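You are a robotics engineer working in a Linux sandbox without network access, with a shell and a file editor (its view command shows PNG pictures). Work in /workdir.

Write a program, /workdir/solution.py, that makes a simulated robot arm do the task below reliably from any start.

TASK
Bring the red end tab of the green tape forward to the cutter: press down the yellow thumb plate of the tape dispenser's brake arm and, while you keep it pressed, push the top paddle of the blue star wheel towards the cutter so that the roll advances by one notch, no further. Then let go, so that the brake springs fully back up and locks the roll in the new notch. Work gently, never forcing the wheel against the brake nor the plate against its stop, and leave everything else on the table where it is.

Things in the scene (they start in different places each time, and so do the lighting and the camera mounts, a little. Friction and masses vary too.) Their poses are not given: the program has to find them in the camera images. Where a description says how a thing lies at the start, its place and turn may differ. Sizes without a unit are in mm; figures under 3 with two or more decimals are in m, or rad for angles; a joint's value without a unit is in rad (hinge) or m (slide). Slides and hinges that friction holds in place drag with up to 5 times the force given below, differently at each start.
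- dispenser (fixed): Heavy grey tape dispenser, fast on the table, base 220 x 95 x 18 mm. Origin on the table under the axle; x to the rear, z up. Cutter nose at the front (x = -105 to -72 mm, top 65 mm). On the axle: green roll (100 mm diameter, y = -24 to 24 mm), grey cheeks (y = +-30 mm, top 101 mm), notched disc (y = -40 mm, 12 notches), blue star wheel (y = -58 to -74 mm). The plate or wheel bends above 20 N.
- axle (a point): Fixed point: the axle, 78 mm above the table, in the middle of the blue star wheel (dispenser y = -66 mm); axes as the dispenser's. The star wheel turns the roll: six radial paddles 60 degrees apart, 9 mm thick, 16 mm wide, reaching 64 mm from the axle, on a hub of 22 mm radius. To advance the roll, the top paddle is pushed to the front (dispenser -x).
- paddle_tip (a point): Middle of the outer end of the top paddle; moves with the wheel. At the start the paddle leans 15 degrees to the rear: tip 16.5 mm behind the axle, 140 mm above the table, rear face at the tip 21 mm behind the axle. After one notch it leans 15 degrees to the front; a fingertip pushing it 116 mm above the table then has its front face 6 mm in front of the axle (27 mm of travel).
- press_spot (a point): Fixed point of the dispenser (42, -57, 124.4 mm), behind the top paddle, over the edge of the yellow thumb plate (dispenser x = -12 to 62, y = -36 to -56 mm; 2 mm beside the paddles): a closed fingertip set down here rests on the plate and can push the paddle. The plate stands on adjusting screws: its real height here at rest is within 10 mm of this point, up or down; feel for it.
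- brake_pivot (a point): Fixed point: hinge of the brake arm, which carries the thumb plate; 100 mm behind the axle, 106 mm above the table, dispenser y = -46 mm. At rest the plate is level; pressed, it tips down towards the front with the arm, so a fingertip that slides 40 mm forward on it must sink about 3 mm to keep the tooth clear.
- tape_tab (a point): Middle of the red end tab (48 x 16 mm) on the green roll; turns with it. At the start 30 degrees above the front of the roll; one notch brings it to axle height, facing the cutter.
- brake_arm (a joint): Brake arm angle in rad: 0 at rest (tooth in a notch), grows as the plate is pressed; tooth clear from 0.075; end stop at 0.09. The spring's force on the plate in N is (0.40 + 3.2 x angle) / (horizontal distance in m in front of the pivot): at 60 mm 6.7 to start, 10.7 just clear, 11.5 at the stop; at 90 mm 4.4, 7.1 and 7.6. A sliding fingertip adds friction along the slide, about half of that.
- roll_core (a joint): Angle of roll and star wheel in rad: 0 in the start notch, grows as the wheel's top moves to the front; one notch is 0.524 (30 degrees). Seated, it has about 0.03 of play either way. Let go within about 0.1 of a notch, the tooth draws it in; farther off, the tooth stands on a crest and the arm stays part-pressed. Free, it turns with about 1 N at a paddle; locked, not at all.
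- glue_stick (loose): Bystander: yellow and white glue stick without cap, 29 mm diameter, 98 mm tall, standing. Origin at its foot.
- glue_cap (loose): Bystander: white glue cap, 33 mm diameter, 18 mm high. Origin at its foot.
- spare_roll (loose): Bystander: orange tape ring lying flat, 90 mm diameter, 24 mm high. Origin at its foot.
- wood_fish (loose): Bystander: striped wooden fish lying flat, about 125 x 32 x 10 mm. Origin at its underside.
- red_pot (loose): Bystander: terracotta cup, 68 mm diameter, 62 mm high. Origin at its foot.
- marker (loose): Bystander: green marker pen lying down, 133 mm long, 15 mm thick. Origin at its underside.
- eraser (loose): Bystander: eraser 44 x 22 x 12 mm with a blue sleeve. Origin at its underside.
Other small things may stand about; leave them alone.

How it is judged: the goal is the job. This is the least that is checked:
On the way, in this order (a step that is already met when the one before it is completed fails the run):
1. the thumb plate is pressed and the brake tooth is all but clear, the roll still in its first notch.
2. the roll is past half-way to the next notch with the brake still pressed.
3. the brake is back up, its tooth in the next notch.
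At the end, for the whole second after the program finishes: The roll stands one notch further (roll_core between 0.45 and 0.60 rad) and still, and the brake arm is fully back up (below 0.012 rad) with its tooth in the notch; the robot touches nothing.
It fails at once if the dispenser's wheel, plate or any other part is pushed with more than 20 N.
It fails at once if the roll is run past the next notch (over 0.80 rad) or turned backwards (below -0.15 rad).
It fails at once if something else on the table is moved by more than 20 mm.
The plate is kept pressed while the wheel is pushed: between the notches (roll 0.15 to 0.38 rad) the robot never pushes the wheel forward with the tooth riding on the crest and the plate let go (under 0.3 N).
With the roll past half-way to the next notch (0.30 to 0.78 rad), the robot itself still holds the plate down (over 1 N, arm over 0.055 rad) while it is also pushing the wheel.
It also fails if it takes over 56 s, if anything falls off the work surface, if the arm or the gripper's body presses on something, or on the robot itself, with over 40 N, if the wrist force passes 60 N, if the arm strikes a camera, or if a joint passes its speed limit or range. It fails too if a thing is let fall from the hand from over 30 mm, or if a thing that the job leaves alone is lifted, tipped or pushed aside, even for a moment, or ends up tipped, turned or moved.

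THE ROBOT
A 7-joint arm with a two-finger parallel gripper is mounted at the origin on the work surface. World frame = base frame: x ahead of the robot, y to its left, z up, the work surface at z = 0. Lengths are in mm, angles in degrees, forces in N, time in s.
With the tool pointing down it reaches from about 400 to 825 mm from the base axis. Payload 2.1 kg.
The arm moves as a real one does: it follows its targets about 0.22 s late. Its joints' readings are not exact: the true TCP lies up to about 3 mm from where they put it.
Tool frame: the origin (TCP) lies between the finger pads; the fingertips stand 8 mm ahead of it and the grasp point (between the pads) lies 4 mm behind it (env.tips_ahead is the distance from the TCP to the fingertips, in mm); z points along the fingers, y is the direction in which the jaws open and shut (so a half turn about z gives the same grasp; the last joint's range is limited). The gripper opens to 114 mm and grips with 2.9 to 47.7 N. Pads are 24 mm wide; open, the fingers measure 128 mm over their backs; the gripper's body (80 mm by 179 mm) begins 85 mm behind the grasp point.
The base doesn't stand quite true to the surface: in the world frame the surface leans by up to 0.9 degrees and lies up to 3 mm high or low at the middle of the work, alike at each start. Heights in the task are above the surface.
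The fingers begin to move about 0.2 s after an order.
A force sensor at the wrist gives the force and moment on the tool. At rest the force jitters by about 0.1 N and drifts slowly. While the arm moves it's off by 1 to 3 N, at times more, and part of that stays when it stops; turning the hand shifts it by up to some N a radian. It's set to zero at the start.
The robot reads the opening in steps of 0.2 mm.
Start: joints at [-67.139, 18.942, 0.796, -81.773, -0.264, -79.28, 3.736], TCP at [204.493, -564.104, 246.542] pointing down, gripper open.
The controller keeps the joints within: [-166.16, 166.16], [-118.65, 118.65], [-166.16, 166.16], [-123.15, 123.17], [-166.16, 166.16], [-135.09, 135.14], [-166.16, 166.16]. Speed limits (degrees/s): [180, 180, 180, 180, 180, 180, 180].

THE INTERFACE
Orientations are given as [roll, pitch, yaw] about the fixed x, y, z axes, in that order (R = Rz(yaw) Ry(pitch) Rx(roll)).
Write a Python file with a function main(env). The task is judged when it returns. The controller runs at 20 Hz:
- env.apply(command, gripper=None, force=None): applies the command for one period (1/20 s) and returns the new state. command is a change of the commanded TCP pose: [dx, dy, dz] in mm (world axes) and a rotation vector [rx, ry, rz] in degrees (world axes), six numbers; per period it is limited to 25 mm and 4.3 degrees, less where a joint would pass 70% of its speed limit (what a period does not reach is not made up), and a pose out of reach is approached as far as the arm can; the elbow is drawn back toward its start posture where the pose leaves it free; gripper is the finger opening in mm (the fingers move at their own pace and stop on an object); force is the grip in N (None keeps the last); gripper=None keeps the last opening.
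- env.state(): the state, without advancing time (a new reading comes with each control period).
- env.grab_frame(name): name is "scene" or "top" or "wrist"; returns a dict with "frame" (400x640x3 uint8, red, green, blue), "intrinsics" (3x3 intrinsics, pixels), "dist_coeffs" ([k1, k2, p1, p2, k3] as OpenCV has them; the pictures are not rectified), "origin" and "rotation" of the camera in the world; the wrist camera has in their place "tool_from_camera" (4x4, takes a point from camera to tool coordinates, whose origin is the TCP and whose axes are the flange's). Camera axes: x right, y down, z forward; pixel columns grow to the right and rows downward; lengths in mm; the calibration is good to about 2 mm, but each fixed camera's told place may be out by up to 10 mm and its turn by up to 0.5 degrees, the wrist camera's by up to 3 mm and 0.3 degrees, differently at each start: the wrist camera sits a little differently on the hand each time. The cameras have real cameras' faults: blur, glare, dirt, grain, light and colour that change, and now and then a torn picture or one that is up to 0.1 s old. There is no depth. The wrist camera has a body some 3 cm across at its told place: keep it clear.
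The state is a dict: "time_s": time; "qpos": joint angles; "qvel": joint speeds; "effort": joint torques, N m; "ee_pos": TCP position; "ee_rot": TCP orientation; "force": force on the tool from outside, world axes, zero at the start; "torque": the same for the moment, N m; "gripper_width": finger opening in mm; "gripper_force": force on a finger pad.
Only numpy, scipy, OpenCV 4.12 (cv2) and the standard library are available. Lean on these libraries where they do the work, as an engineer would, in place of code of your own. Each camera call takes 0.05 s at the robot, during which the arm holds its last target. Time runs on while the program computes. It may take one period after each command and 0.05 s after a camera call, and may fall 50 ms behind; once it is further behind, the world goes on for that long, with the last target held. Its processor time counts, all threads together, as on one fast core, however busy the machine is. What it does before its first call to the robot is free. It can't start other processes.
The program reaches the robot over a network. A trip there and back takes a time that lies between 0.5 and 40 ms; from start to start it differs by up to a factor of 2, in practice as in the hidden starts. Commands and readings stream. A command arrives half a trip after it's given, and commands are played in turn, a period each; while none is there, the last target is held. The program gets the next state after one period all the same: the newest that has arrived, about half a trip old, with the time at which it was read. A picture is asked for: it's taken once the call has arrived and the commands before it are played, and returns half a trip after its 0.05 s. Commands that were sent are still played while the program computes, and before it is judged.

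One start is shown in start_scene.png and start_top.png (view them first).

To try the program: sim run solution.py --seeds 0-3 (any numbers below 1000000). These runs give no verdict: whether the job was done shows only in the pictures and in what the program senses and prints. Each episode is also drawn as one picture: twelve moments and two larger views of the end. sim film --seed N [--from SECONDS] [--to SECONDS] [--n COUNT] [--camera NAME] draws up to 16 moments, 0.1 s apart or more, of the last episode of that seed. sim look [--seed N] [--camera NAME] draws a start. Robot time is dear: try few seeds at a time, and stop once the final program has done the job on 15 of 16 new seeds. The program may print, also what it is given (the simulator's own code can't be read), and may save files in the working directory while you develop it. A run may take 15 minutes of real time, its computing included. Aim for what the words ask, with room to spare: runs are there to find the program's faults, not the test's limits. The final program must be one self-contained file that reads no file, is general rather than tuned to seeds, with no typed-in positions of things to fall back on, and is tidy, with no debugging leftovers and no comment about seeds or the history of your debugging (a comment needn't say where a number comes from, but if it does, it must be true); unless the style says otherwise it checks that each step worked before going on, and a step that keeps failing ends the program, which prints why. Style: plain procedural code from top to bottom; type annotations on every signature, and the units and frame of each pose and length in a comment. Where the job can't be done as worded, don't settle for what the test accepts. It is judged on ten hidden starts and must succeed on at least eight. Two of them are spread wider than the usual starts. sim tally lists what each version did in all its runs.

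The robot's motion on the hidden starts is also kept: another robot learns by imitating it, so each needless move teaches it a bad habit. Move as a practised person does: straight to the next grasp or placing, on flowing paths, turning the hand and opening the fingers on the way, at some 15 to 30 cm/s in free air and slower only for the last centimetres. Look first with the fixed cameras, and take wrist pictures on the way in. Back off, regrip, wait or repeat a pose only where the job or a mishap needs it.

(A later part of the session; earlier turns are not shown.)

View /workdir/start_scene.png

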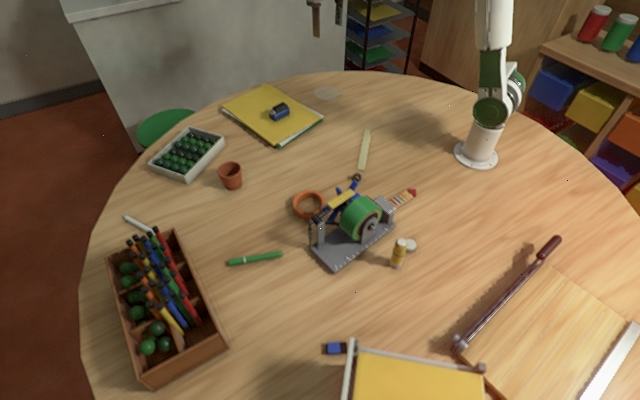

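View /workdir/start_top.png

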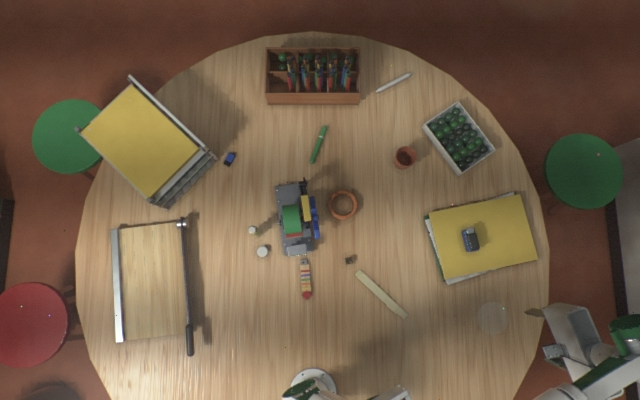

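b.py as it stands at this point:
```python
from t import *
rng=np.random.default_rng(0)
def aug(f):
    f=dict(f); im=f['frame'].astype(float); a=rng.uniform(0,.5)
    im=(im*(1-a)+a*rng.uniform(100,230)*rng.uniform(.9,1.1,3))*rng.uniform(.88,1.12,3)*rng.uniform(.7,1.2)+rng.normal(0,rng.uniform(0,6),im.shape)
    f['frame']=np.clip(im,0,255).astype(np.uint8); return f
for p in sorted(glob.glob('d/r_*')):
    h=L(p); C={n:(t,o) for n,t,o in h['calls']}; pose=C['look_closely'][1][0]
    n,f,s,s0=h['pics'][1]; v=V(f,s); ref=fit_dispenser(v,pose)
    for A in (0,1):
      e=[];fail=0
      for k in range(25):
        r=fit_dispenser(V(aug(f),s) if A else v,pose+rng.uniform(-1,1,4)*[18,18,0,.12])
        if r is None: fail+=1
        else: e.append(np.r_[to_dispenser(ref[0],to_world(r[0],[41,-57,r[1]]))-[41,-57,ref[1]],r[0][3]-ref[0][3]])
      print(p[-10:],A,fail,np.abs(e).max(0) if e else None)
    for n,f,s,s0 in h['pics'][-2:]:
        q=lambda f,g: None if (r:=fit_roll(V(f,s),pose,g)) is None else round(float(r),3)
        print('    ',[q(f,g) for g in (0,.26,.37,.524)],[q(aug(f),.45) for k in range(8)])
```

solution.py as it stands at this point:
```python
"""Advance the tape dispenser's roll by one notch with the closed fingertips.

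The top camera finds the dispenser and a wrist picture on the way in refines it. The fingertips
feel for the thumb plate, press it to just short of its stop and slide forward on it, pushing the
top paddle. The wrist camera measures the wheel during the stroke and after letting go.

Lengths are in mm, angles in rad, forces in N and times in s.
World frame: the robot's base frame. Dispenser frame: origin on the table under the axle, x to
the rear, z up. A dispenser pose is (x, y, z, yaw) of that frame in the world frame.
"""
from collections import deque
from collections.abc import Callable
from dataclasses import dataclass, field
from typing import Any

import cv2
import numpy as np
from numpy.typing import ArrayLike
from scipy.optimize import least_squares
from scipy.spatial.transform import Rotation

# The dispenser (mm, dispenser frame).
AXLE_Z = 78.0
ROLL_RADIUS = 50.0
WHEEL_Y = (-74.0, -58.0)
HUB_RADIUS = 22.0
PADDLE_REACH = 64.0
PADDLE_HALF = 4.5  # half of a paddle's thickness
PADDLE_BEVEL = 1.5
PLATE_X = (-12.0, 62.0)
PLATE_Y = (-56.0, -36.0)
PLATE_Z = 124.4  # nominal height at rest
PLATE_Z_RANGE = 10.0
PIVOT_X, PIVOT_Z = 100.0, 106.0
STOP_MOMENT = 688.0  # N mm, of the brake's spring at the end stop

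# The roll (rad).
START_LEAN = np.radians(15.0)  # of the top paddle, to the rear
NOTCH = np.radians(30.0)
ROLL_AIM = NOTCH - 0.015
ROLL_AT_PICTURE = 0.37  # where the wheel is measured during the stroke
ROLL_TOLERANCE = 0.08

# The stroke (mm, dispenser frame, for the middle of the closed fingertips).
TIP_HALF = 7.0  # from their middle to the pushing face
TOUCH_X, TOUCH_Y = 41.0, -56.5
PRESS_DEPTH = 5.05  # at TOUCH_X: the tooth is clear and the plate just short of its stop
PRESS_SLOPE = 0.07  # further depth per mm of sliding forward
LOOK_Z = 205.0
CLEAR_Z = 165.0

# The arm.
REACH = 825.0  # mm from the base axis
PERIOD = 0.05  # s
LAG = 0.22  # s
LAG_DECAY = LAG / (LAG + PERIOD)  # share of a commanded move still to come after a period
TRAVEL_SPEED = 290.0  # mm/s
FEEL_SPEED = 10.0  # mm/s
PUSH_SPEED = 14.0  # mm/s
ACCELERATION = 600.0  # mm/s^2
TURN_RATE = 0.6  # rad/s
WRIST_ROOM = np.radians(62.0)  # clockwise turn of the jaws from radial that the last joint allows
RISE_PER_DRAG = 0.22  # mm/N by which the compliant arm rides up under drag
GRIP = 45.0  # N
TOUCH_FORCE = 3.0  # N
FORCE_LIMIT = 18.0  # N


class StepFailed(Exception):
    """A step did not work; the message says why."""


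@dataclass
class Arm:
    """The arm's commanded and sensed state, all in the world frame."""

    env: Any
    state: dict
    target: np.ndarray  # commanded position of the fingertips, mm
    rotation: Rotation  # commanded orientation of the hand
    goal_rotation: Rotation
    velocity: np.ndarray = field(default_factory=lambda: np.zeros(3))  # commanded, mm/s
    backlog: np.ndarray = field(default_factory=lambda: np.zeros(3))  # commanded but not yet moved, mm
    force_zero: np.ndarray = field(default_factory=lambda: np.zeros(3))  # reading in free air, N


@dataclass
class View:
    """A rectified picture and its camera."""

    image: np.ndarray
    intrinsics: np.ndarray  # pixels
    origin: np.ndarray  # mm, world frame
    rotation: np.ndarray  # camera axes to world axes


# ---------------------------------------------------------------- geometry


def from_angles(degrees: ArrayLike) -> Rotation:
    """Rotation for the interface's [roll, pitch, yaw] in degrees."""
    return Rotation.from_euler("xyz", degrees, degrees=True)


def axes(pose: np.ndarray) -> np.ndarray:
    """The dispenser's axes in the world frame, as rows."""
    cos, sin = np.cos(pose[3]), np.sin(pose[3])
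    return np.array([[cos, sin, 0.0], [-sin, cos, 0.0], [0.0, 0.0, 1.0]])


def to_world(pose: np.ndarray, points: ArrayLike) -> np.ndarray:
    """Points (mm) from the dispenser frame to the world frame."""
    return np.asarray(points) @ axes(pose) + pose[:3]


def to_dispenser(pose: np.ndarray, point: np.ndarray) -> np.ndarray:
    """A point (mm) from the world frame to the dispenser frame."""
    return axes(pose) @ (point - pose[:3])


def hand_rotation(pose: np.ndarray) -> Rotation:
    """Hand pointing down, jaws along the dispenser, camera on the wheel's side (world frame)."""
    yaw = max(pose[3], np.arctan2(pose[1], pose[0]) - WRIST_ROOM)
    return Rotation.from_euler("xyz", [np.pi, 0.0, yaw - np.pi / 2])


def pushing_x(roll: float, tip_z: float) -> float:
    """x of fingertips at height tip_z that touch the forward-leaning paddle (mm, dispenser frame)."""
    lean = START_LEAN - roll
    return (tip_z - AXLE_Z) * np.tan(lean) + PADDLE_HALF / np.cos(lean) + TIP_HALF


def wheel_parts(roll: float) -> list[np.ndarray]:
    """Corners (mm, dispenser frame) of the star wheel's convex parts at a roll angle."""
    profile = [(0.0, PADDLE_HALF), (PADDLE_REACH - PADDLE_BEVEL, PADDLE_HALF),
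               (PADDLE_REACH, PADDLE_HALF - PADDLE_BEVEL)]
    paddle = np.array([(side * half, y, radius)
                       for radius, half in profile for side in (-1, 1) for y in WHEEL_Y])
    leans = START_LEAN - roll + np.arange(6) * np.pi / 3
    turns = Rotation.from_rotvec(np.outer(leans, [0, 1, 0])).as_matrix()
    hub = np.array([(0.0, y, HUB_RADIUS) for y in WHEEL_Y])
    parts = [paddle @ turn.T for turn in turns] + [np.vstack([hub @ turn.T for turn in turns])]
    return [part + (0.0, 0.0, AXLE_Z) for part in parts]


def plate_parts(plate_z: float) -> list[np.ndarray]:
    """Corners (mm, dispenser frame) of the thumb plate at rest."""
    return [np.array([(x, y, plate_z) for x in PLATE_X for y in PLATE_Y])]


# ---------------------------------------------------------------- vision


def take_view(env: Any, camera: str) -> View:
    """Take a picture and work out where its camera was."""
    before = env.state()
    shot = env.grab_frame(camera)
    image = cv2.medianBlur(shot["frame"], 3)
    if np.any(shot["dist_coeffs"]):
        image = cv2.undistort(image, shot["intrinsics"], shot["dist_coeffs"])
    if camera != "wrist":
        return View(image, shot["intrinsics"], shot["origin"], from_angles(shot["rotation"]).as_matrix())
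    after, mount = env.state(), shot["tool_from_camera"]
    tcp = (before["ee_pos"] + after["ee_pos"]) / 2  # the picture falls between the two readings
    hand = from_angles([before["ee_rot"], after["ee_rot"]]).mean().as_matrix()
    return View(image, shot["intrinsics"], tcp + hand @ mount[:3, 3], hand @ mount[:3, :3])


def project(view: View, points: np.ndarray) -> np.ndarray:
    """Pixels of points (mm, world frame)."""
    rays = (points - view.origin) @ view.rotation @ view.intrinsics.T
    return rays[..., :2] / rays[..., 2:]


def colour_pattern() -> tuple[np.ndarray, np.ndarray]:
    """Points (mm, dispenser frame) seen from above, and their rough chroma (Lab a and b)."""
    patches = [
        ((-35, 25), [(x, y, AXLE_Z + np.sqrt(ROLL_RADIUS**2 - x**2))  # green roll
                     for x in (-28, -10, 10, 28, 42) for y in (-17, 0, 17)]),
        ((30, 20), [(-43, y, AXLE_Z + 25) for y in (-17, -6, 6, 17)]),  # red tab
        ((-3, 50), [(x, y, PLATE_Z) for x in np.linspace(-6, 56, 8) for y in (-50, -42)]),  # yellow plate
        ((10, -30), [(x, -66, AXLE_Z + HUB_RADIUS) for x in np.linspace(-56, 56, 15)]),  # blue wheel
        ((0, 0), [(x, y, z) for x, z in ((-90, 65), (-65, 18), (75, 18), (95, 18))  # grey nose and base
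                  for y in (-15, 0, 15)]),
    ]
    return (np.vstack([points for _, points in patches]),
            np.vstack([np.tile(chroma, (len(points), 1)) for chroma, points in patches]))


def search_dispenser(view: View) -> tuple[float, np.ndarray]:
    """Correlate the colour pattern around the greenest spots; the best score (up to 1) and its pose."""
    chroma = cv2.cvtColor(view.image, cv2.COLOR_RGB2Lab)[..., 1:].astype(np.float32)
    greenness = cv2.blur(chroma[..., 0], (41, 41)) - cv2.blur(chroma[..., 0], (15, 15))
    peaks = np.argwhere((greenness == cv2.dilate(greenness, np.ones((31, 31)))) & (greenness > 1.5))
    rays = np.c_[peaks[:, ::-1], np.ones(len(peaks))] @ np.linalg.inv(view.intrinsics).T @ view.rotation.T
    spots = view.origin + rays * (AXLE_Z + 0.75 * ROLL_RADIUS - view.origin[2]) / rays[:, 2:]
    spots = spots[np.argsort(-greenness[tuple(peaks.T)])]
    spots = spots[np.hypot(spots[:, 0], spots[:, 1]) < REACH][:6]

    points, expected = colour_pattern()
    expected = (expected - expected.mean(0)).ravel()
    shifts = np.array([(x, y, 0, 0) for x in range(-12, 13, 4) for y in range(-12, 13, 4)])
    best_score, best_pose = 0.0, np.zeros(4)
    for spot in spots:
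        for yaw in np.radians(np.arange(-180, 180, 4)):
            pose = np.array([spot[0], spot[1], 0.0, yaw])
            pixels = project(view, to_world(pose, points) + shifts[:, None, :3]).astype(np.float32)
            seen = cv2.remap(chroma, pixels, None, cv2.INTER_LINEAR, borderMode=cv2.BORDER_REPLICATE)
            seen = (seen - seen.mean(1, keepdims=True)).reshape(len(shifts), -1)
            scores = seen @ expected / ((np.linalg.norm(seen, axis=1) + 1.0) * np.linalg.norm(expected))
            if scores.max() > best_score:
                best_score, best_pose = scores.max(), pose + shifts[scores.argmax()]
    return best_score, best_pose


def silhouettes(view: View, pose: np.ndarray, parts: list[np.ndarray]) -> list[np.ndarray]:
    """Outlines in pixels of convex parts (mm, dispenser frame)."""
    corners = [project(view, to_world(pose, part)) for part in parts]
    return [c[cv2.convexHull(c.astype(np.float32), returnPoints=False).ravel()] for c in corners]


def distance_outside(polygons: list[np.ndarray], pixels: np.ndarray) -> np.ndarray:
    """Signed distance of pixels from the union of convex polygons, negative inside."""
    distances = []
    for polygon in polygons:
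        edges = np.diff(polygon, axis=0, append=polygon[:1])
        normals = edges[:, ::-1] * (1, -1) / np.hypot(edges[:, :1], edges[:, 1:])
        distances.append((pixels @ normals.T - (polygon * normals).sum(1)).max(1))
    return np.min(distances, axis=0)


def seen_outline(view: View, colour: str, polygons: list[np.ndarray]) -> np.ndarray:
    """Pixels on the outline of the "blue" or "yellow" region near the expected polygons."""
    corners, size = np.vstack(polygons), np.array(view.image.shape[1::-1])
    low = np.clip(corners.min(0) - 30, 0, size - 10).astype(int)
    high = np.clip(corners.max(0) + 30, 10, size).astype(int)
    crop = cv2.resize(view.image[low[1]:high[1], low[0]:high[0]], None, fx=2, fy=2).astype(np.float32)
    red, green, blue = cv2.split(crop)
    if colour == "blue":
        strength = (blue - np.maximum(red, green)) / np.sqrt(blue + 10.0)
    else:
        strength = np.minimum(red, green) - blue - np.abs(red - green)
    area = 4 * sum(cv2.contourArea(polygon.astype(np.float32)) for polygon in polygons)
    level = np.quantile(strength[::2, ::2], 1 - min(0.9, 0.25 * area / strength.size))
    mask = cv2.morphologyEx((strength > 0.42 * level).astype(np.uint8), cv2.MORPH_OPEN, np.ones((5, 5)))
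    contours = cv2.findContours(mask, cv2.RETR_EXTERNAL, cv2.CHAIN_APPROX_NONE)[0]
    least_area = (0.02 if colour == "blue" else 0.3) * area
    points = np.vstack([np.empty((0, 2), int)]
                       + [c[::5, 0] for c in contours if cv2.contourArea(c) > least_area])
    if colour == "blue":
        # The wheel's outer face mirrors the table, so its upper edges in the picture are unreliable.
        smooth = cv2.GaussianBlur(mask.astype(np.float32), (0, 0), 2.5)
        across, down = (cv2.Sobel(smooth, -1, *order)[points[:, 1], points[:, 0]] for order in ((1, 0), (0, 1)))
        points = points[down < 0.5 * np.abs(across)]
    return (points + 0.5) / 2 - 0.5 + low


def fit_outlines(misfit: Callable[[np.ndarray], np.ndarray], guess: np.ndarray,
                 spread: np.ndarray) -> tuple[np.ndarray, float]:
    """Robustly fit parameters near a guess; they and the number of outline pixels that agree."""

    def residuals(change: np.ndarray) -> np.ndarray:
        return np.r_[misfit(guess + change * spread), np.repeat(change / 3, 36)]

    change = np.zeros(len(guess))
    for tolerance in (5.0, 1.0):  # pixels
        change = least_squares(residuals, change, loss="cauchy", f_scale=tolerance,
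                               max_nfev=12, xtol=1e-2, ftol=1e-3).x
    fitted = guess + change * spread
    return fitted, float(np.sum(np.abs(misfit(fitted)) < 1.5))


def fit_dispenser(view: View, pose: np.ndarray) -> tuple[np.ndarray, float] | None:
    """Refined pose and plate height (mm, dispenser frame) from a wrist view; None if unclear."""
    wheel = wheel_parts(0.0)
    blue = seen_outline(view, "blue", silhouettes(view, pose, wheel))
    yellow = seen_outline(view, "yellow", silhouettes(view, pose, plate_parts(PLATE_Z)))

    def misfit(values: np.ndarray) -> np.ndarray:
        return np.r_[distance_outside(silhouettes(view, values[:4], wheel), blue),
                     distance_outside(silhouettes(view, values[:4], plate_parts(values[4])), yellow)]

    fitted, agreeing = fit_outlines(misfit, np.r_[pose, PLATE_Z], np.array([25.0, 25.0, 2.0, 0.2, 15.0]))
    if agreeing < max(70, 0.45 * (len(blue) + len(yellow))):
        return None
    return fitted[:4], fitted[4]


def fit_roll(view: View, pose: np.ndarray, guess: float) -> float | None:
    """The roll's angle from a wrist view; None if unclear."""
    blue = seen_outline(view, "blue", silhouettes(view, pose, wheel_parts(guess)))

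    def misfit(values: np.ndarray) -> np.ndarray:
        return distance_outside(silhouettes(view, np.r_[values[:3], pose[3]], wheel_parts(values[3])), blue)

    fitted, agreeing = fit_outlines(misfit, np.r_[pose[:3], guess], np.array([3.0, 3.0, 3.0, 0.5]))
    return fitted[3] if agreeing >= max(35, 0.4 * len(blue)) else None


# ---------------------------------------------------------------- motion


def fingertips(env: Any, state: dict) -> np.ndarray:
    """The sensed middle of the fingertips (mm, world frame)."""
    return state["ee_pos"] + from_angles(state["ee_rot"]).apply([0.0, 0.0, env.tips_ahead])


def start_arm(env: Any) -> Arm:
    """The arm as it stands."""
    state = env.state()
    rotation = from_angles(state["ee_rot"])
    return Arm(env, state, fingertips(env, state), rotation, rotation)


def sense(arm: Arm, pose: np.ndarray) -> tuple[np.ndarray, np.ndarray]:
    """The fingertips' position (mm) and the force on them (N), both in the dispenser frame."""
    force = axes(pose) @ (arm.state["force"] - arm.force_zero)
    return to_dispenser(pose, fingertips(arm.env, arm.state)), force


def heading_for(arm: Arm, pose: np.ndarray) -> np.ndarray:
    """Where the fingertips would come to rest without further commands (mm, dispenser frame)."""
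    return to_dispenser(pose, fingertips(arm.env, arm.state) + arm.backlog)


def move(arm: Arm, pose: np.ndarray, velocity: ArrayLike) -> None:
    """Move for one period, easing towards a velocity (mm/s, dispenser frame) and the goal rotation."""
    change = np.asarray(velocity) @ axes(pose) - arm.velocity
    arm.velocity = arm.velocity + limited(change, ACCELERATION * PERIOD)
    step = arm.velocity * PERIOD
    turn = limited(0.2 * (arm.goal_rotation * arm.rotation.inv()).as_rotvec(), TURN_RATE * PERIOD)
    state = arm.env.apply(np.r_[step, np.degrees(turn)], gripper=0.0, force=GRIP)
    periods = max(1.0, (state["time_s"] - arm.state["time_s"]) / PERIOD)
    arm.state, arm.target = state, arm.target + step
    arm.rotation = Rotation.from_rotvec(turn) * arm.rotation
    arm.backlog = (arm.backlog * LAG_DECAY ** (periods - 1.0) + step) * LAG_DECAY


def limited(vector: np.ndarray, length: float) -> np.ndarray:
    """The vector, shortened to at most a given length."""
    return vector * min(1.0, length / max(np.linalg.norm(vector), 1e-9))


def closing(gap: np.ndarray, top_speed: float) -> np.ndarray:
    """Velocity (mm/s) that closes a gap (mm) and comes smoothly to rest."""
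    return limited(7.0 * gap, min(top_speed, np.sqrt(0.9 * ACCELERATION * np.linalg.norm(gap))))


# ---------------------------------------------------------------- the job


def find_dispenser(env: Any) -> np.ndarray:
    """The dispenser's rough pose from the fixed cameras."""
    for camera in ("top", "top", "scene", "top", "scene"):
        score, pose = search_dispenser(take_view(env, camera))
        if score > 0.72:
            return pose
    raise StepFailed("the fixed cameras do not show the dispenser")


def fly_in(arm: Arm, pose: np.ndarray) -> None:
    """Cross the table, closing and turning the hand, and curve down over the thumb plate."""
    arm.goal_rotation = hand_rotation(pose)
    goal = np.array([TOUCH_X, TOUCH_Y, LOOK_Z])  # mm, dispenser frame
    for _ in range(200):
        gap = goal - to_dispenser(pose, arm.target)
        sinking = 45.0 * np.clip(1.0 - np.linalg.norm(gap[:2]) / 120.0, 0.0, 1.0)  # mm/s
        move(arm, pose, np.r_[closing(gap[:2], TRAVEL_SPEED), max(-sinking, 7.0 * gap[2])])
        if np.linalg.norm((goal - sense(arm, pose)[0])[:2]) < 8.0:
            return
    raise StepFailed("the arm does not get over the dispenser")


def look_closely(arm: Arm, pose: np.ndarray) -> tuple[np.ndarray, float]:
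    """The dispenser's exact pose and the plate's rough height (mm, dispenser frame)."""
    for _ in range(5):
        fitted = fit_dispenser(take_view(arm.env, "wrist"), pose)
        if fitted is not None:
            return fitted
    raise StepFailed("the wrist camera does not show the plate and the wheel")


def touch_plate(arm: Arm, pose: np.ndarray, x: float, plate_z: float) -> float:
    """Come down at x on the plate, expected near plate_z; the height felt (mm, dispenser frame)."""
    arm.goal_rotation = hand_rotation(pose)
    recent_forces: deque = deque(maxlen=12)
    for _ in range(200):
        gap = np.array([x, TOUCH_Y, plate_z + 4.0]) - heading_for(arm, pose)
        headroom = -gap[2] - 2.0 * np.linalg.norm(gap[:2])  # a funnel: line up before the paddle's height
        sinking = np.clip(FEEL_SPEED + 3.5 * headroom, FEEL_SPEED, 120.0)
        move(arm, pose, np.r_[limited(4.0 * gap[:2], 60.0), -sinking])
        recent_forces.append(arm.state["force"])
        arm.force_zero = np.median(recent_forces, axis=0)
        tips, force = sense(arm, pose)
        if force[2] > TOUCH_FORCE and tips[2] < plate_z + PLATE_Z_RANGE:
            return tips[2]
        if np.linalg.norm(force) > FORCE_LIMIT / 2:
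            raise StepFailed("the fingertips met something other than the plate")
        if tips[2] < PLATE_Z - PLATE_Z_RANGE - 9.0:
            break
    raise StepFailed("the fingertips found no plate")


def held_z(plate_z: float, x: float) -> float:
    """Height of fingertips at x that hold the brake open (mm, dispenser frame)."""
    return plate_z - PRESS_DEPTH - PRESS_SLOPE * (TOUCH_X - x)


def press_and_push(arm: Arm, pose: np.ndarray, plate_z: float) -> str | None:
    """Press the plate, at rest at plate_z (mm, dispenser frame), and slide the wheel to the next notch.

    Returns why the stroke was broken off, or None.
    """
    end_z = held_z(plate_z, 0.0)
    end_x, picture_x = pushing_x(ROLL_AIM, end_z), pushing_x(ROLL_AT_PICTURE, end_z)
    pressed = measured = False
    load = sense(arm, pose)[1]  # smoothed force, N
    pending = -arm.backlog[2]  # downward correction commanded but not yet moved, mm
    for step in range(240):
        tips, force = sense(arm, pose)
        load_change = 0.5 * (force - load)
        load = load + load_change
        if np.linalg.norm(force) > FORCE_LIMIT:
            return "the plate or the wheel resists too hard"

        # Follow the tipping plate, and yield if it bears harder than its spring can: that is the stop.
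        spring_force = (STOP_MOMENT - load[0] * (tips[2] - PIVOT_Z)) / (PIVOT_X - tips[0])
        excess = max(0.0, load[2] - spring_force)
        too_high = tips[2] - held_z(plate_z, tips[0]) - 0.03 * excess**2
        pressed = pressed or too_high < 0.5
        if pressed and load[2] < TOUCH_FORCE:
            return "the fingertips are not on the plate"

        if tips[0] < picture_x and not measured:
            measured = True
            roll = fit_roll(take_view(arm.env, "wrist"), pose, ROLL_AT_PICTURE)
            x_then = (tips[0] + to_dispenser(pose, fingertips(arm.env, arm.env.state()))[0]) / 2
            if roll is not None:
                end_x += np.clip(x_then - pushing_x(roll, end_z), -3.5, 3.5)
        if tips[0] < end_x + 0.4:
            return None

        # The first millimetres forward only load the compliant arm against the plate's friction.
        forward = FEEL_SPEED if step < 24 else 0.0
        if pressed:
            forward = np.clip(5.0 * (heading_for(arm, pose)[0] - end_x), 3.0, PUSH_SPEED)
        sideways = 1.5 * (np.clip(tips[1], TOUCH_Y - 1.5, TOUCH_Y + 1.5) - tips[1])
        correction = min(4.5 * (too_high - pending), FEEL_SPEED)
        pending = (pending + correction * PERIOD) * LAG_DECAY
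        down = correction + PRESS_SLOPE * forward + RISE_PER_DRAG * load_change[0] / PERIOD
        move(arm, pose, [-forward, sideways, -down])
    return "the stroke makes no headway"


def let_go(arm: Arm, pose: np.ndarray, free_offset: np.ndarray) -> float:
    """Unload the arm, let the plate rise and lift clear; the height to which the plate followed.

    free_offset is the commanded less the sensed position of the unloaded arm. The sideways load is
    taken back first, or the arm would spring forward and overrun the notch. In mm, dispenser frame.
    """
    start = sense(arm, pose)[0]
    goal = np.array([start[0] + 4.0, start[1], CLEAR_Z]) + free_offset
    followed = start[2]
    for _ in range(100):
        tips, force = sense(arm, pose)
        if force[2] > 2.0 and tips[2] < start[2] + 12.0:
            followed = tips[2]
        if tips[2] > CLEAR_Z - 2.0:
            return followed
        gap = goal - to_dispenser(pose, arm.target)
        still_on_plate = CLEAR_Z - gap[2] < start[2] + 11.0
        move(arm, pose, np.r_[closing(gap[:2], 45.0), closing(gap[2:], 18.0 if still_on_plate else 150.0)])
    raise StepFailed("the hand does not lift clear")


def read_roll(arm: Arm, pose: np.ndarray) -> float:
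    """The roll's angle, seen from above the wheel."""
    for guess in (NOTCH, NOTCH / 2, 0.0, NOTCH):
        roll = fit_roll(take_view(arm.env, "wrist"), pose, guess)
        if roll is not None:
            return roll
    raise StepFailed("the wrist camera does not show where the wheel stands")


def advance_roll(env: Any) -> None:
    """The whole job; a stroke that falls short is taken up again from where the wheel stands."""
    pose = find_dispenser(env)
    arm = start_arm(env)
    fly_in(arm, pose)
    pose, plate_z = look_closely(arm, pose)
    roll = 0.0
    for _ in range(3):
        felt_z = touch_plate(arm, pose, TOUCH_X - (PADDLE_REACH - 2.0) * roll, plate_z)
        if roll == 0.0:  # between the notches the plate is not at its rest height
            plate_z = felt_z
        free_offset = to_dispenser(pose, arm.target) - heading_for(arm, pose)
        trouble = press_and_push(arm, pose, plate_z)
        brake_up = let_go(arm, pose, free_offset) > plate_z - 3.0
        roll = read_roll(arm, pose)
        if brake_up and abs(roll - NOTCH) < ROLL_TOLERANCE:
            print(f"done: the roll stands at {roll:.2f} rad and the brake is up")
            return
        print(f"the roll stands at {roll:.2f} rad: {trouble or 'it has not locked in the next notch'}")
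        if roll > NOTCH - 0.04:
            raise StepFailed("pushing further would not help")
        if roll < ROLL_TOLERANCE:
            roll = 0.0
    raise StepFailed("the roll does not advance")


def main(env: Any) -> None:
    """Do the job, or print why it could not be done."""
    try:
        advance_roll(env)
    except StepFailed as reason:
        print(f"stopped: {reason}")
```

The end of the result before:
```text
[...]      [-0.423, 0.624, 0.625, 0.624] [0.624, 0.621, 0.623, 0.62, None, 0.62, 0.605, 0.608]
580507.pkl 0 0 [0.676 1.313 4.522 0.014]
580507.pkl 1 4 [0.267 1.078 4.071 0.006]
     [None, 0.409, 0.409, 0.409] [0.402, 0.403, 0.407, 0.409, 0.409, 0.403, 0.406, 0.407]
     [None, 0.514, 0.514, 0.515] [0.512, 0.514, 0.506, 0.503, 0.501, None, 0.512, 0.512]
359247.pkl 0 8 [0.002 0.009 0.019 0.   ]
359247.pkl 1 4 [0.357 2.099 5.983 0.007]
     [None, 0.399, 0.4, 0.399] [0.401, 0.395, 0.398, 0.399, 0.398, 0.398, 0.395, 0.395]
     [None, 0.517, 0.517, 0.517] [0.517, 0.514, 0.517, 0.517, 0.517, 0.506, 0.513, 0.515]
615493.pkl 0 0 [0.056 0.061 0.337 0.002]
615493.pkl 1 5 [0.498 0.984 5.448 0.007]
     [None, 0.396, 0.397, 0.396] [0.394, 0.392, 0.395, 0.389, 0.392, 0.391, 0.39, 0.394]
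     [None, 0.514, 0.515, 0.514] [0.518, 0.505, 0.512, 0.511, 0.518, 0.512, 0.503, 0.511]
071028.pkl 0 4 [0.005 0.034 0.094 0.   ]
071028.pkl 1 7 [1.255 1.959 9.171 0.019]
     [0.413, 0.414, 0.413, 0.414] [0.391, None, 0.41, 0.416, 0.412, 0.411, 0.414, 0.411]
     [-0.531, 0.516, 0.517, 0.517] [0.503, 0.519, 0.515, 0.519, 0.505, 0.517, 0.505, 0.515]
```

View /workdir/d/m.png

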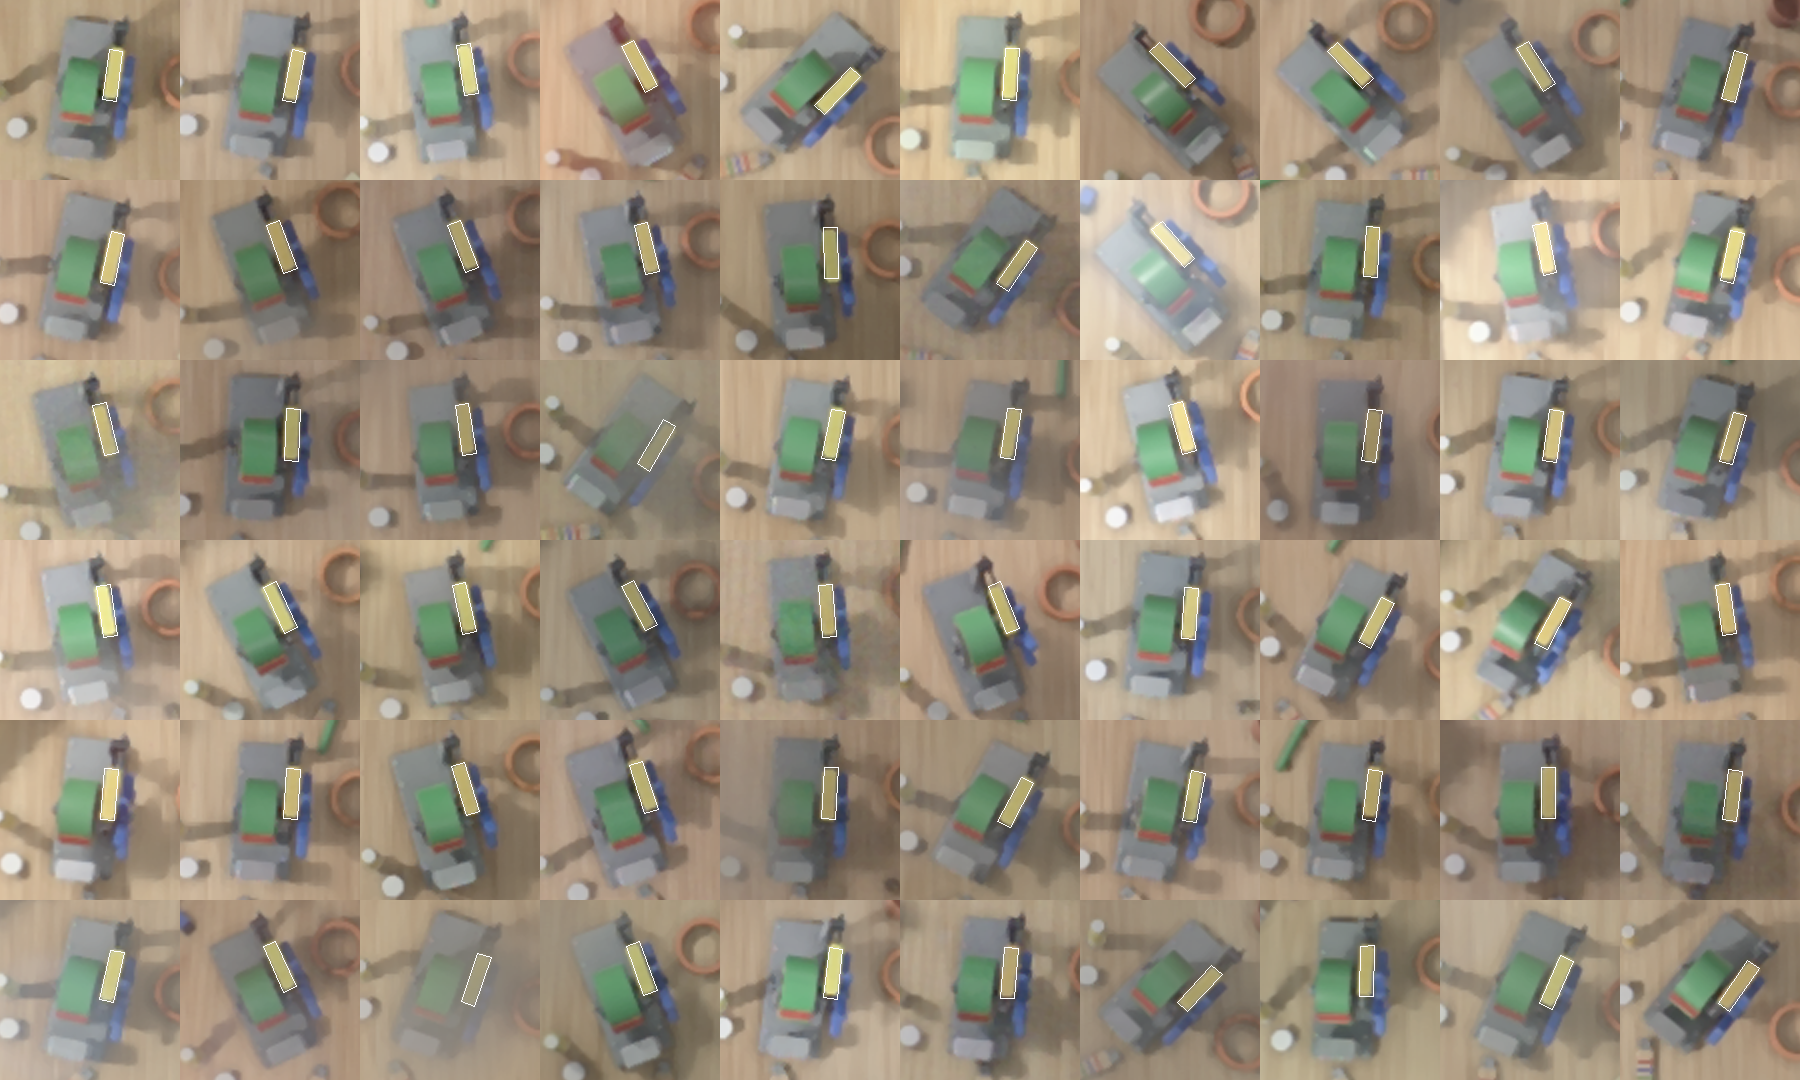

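```bash
cd /workdir; python3 - <<'E'
s=open('solution.py').read()
a=s.index("def search_dispenser"); b=s.index("def silhouettes")
s=s[:a]+'''def chroma_of(view: View) -> np.ndarray:
    """The picture's Lab a and b channels."""
    return cv2.cvtColor(view.image, cv2.COLOR_RGB2Lab)[..., 1:].astype(np.float32)


def match_pattern(view: View, poses: list[np.ndarray], slack: int) -> tuple[float, np.ndarray]:
    """Correlate the colour pattern within slack (mm) of each pose; the best score (up to 1) and pose."""
    chroma = chroma_of(view)
    points, expected = colour_pattern()
    expected = (expected - expected.mean(0)).ravel()
    steps = range(-slack, slack + 1, 4)
    shifts = np.array([(x, y, 0, 0) for x in steps for y in steps])
    best_score, best_pose = 0.0, np.zeros(4)
    for pose in poses:
        pixels = project(view, to_world(pose, points) + shifts[:, None, :3]).astype(np.float32)
        seen = cv2.remap(chroma, pixels, None, cv2.INTER_LINEAR, borderMode=cv2.BORDER_REPLICATE)
        seen = (seen - seen.mean(1, keepdims=True)).reshape(len(shifts), -1)
        scores = seen @ expected / ((np.linalg.norm(seen, axis=1) + 1.0) * np.linalg.norm(expected))
        if scores.max() > best_score:
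            best_score, best_pose = scores.max(), pose + shifts[scores.argmax()]
    return best_score, best_pose


def search_dispenser(view: View) -> tuple[float, np.ndarray]:
    """Try the dispenser, at any turn, on the greenest spots in reach; the best score and pose."""
    redness = chroma_of(view)[..., 0]
    greenness = cv2.blur(redness, (41, 41)) - cv2.blur(redness, (15, 15))
    peaks = np.argwhere((greenness == cv2.dilate(greenness, np.ones((31, 31)))) & (greenness > 1.5))
    peaks = peaks[np.argsort(-greenness[tuple(peaks.T)])]
    rays = np.c_[peaks[:, ::-1], np.ones(len(peaks))] @ np.linalg.inv(view.intrinsics).T @ view.rotation.T
    spots = view.origin + rays * (AXLE_Z + 0.75 * ROLL_RADIUS - view.origin[2]) / rays[:, 2:]
    spots = spots[np.hypot(spots[:, 0], spots[:, 1]) < REACH][:6]  # mm, world frame
    yaws = np.radians(np.arange(-180, 180, 4))
    return match_pattern(view, [np.array([x, y, 0.0, yaw]) for x, y, _ in spots for yaw in yaws], 12)


'''+s[b:]
s=s.replace('''from the fixed cameras."""
    for camera in ("top", "top", "scene", "top", "scene"):
        score, pose = search_dispenser(take_view(env, camera))
        if score > 0.72:''','''from the top camera."""
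    for _ in range(5):
        score, pose = search_dispenser(take_view(env, "top"))
        if score > 0.75:''').replace("the fixed cameras do not show","the top camera does not show")
s=s.replace('''    wheel = wheel_parts(0.0)
''','''    _, pose = match_pattern(view, [pose + (0.0, 0.0, 0.0, turn) for turn in np.linspace(-0.15, 0.15, 7)], 24)
    wheel = wheel_parts(0.0)
''')
s=s.replace('''    level = np.quantile(strength[::2, ::2], 1 - min(0.9, 0.25 * area / strength.size))
    mask = cv2.morphologyEx((strength > 0.42 * level).astype(np.uint8), cv2.MORPH_OPEN, np.ones((5, 5)))
''','''    background, full = np.quantile(strength[::2, ::2], [0.45, 1 - min(0.5, 0.25 * area / strength.size)])
    threshold = 0.58 * max(background, 0.0) + 0.42 * full
    mask = cv2.morphologyEx((strength > threshold).astype(np.uint8), cv2.MORPH_OPEN, np.ones((5, 5)))
''')
s=s.replace("    return fitted[3] if agreeing >= max(35, 0.4 * len(blue)) else None","""    if agreeing < max(35, 0.4 * len(blue)):
        return None
    return (fitted[3] + NOTCH / 2) % (2 * NOTCH) - NOTCH / 2  # the wheel looks the same every two notches""")
open('solution.py','w').write(s)
E
python3 b.py
```

```text
701394.pkl 0 0 [0.031 0.066 0.129 0.001]
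701394.pkl 1 11 [0.469 1.898 5.804 0.017]
     [None, 0.506, 0.502, 0.507] [0.506, 0.507, 0.486, 0.509, 0.508, 0.499, 0.48, 0.485]
     [None, 0.499, 0.499, 0.499] [0.499, 0.488, 0.499, 0.492, 0.491, 0.481, 0.494, None]
259924.pkl 0 0 [0.052 0.015 0.061 0.   ]
259924.pkl 1 0 [0.556 1.074 9.893 0.018]
     [None, 0.487, 0.487, 0.487] [0.487, 0.483, 0.482, 0.484, 0.485, 0.48, 0.485, 0.481]
     [0.624, 0.624, 0.625, 0.624] [0.624, 0.621, 0.623, 0.62, None, 0.62, 0.605, 0.608]
580507.pkl 0 0 [0.001 0.006 0.011 0.   ]
580507.pkl 1 1 [0.436 1.17  4.041 0.006]
     [None, 0.409, 0.409, 0.409] [0.402, 0.403, 0.407, 0.409, 0.409, 0.403, 0.406, 0.407]
     [None, 0.514, 0.514, 0.515] [0.512, 0.514, 0.506, 0.503, 0.501, None, 0.512, 0.512]
359247.pkl 0 0 [0.    0.002 0.002 0.   ]
359247.pkl 1 1 [0.337 1.869 4.887 0.006]
     [None, 0.399, 0.4, 0.399] [0.401, 0.395, 0.398, 0.399, 0.398, 0.398, 0.395, 0.395]
     [None, 0.517, 0.517, 0.517] [0.517, 0.514, 0.517, 0.517, 0.517, 0.506, 0.513, 0.515]
615493.pkl 0 0 [0.012 0.023 0.089 0.   ]
615493.pkl 1 1 [0.549 1.166 5.404 0.007]
     [None, 0.396, 0.397, 0.396] [0.394, 0.392, 0.395, 0.389, 0.392, 0.391, 0.39, 0.394]
     [None, 0.514, 0.515, 0.514] [0.518, 0.505, 0.512, 0.511, 0.518, 0.512, 0.503, 0.511]
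071028.pkl 0 0 [0.002 0.005 0.028 0.   ]
071028.pkl 1 3 [0.485 2.193 9.18  0.01 ]
     [0.413, 0.414, 0.413, 0.414] [0.391, None, 0.41, 0.416, 0.412, 0.411, 0.414, 0.411]
     [0.516, 0.516, 0.517, 0.517] [0.503, 0.519, 0.515, 0.519, 0.505, 0.517, 0.505, 0.515]
```

```bash
cd /workdir; cat > b2.py <<'E'
exec(open('b.py').read().split("for p in sorted")[0])
import solution
of=solution.fit_outlines; last={}
def fo(m,g,s):
    r=of(m,g,s); last.update(r=r,n=len(m(g))); return r
solution.fit_outlines=fo
ims=[]
for p in sorted(glob.glob('d/r_*')):
    h=L(p); C={n:(t,o) for n,t,o in h['calls']}; pose=C['look_closely'][1][0]
    n,f,s,s0=h['pics'][1]; v=V(f,s); ref=fit_dispenser(v,pose)
    for k in range(25):
        v=V(aug(f),s); r=fit_dispenser(v,pose+rng.uniform(-1,1,4)*[18,18,0,.12]); x,a=last['r']
        e=np.r_[to_dispenser(ref[0],to_world(x[:4],[41,-57,x[4]]))-[41,-57,ref[1]],x[3]-ref[0][3]]
        if r is None or abs(e[2])>5:
            print(p[-10:],r is None,a,last['n'],e)
            if k%2: ims.append(draw(v,x[:4],plate_parts(x[4]),np.vstack([seen_outline(v,'blue',silhouettes(v,pose,wheel_parts(0))),seen_outline(v,'yellow',silhouettes(v,pose,plate_parts(124)))]))[280:560,420:900])
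ims=(ims+[ims[0]*0]*12)[:12]
cv2.imwrite('d/m.png',np.vstack([np.hstack(ims[i:i+4]) for i in (0,4,8)]))
E
python3 b2.py
```

View /workdir/d/m.png

```text
701394.pkl True 43.0 341 [ 5.784 -1.613 54.094 -0.1  ]
701394.pkl True 74.0 243 [-0.071  4.923 -9.856  0.066]
701394.pkl True 37.0 200 [ 0.287 -0.148 10.097 -0.033]
701394.pkl True 54.0 215 [-0.264  0.599 10.802 -0.005]
701394.pkl True 130.0 300 [ 0.13   0.757 -2.167  0.005]
701394.pkl True 71.0 306 [-3.921 -8.172  6.799 -0.185]
701394.pkl True 42.0 70 [ 0.957 -5.294  9.392 -0.063]
701394.pkl True 132.0 328 [ 0.06   0.303 -1.1   -0.003]
701394.pkl True 71.0 462 [-5.062 -7.759 13.724 -0.13 ]
701394.pkl True 30.0 45 [ 1.184 -3.788  9.275 -0.033]
259924.pkl False 143.0 269 [ 0.151 -2.022  5.555 -0.003]
580507.pkl False 77.0 96 [ 0.009 -0.166 -7.372 -0.01 ]
580507.pkl True 66.0 86 [ 0.469 -2.245 -8.117 -0.016]
580507.pkl False 126.0 257 [ 0.576  2.697 -6.794  0.01 ]
580507.pkl False 77.0 100 [ 0.08  -0.075 -7.199 -0.007]
359247.pkl False 128.0 276 [ 0.715 -2.764  7.602 -0.009]
359247.pkl True 93.0 285 [ 0.125  0.592 -5.829 -0.009]
615493.pkl False 103.0 203 [-0.048  0.051  5.912 -0.   ]
615493.pkl False 115.0 202 [ 0.035 -0.268  5.291 -0.002]
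071028.pkl False 71.0 107 [ 0.534 -1.746 -5.149 -0.01 ]
071028.pkl False 136.0 239 [ 0.365 -1.845  5.801  0.002]
071028.pkl True 98.0 259 [  0.453  -1.289 -16.669  -0.01 ]
```

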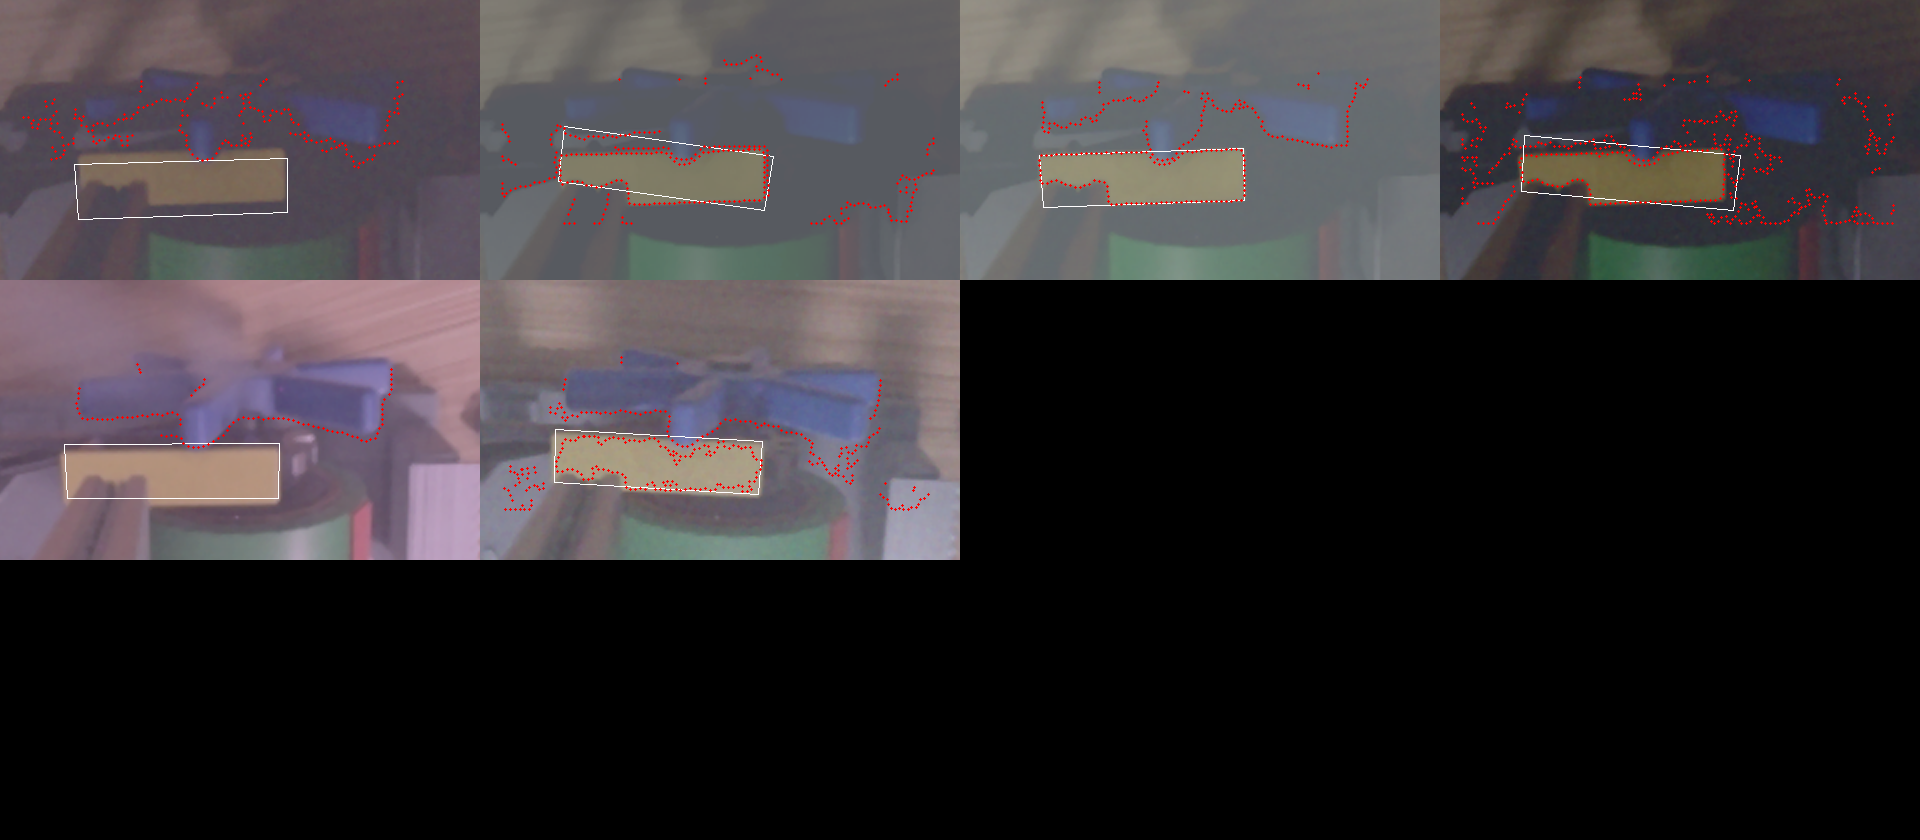

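```bash
cd /workdir; python3 - <<'E'
s=open('solution.py').read()
s=s.replace("    red, green, blue = cv2.split(crop)\n","    haze = np.quantile(crop[::4, ::4], 0.03, axis=(0, 1))  # the brake arm is black\n    red, green, blue = cv2.split(np.maximum(crop - haze.astype(np.float32), 0.0))\n")
s=s.replace("- blue - np.abs(red - green)","- blue - 0.6 * np.abs(red - green)")
s=s.replace("tips[2] < plate_z + PLATE_Z_RANGE:","tips[2] < plate_z + 15.0:")
open('solution.py','w').write(s)
E
python3 b2.py; python3 b.py
cat solution.py wrap.py > dev.py; cat >> dev.py <<'E'
_pp=press_and_push; _n=[0]
def press_and_push(*a):
    global ROLL_AIM,ROLL_AT_PICTURE
    ROLL_AIM,ROLL_AT_PICTURE=(0.30,0.1) if _n[0]==0 else (NOTCH-.015,.37); _n[0]+=1
    return _pp(*a)
E
sim run dev.py --seeds 138
```

```text
701394.pkl True 107.0 250 [ 0.213 -2.201  4.911 -0.024]
701394.pkl True 103.0 254 [ 0.576 -2.412  5.269 -0.03 ]
701394.pkl True 102.0 236 [ 0.691 -4.055  8.188 -0.05 ]
701394.pkl 0 0 [0.017 0.044 0.088 0.001]
701394.pkl 1 0 [0.248 0.445 1.487 0.004]
     [None, 0.506, 0.502, 0.507] [0.507, 0.509, 0.489, 0.495, 0.501, 0.502, 0.504, 0.491]
     [None, 0.499, 0.499, 0.499] [0.494, 0.497, 0.499, 0.495, 0.496, 0.5, 0.498, 0.502]
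259924.pkl 0 0 [0.051 0.129 0.377 0.001]
259924.pkl 1 0 [0.13  0.485 1.155 0.003]
     [None, 0.487, 0.488, 0.488] [0.489, 0.486, 0.486, 0.485, 0.485, 0.485, 0.486, 0.489]
     [None, 0.622, 0.62, 0.622] [0.624, 0.621, 0.619, 0.618, 0.621, 0.619, 0.619, 0.619]
580507.pkl 0 0 [0.029 0.213 0.657 0.001]
580507.pkl 1 0 [0.103 0.293 0.779 0.004]
     [None, 0.406, 0.407, 0.406] [0.405, 0.407, 0.407, 0.407, 0.407, 0.406, 0.407, 0.407]
     [None, 0.513, 0.513, 0.514] [0.513, 0.512, 0.508, 0.512, 0.509, 0.514, 0.51, 0.511]
359247.pkl 0 0 [0.034 0.045 0.054 0.   ]
359247.pkl 1 0 [0.137 0.49  1.448 0.004]
     [None, 0.4, 0.4, 0.399] [0.4, 0.396, 0.401, 0.396, 0.396, 0.396, 0.394, 0.397]
     [None, 0.516, 0.516, 0.516] [0.515, 0.513, 0.518, 0.516, 0.517, 0.516, 0.514, 0.513]
615493.pkl 0 0 [0.064 0.1   0.335 0.001]
615493.pkl 1 0 [0.226 0.452 1.198 0.005]
     [None, 0.393, 0.393, 0.393] [0.394, 0.394, 0.393, 0.395, 0.392, 0.393, 0.391, 0.393]
     [None, 0.512, 0.512, 0.51] [0.513, 0.51, 0.516, 0.507, 0.514, 0.512, 0.512, 0.51]
071028.pkl 0 0 [0.063 0.083 0.286 0.001]
071028.pkl 1 0 [0.221 0.583 2.271 0.005]
     [None, 0.41, 0.411, 0.41] [0.411, 0.413, 0.409, 0.412, 0.41, 0.41, 0.412, 0.411]
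     [0.517, 0.515, 0.515, 0.515] [0.516, 0.515, 0.516, 0.514, 0.519, 0.516, 0.518, 0.517]
seed 138: ran (20.45 s, 0.17 s of it while the program computed)
  peaks (forces smoothed over 0.04 s; joint_speed as a share of its limit): {'wrist_N': 15.37, 'joint_speed': 0.38}
  printed:
    the roll stands at 0.28 rad: it has not locked in the next notch
    done: the roll stands at 0.52 rad and the brake is up
    search_dispenser 0.2 [  0.976 531.175 167.92    0.     -0.489] | fit_dispenser 3.7 [539.579 167.819   0.64   -0.537 127.322] | touch_plate 5.6 [128.781] | fit_roll 9.2 [0.126] | press_and_push 9.9 None | let_go 11.7 [123.17] | fit_roll 11.7 [0.282] | touch_plate 13.7 [123.994] | fit_roll 16.6 [0.312] | press_and_push 17.4 None | let_go 19.1 [128.894] | fit_roll 19.1 [0.517]
    d/r_1799217254963233561.pkl
seed 138 drawn, picture: /workdir/pics/film_14_138.png
1 run
Traceback (most recent call last):
  File "/workdir/b2.py", line 17, in <module>
    ims=(ims+[ims[0]*0]*12)[:12]
              ~~~^^^
IndexError: list index out of range
```

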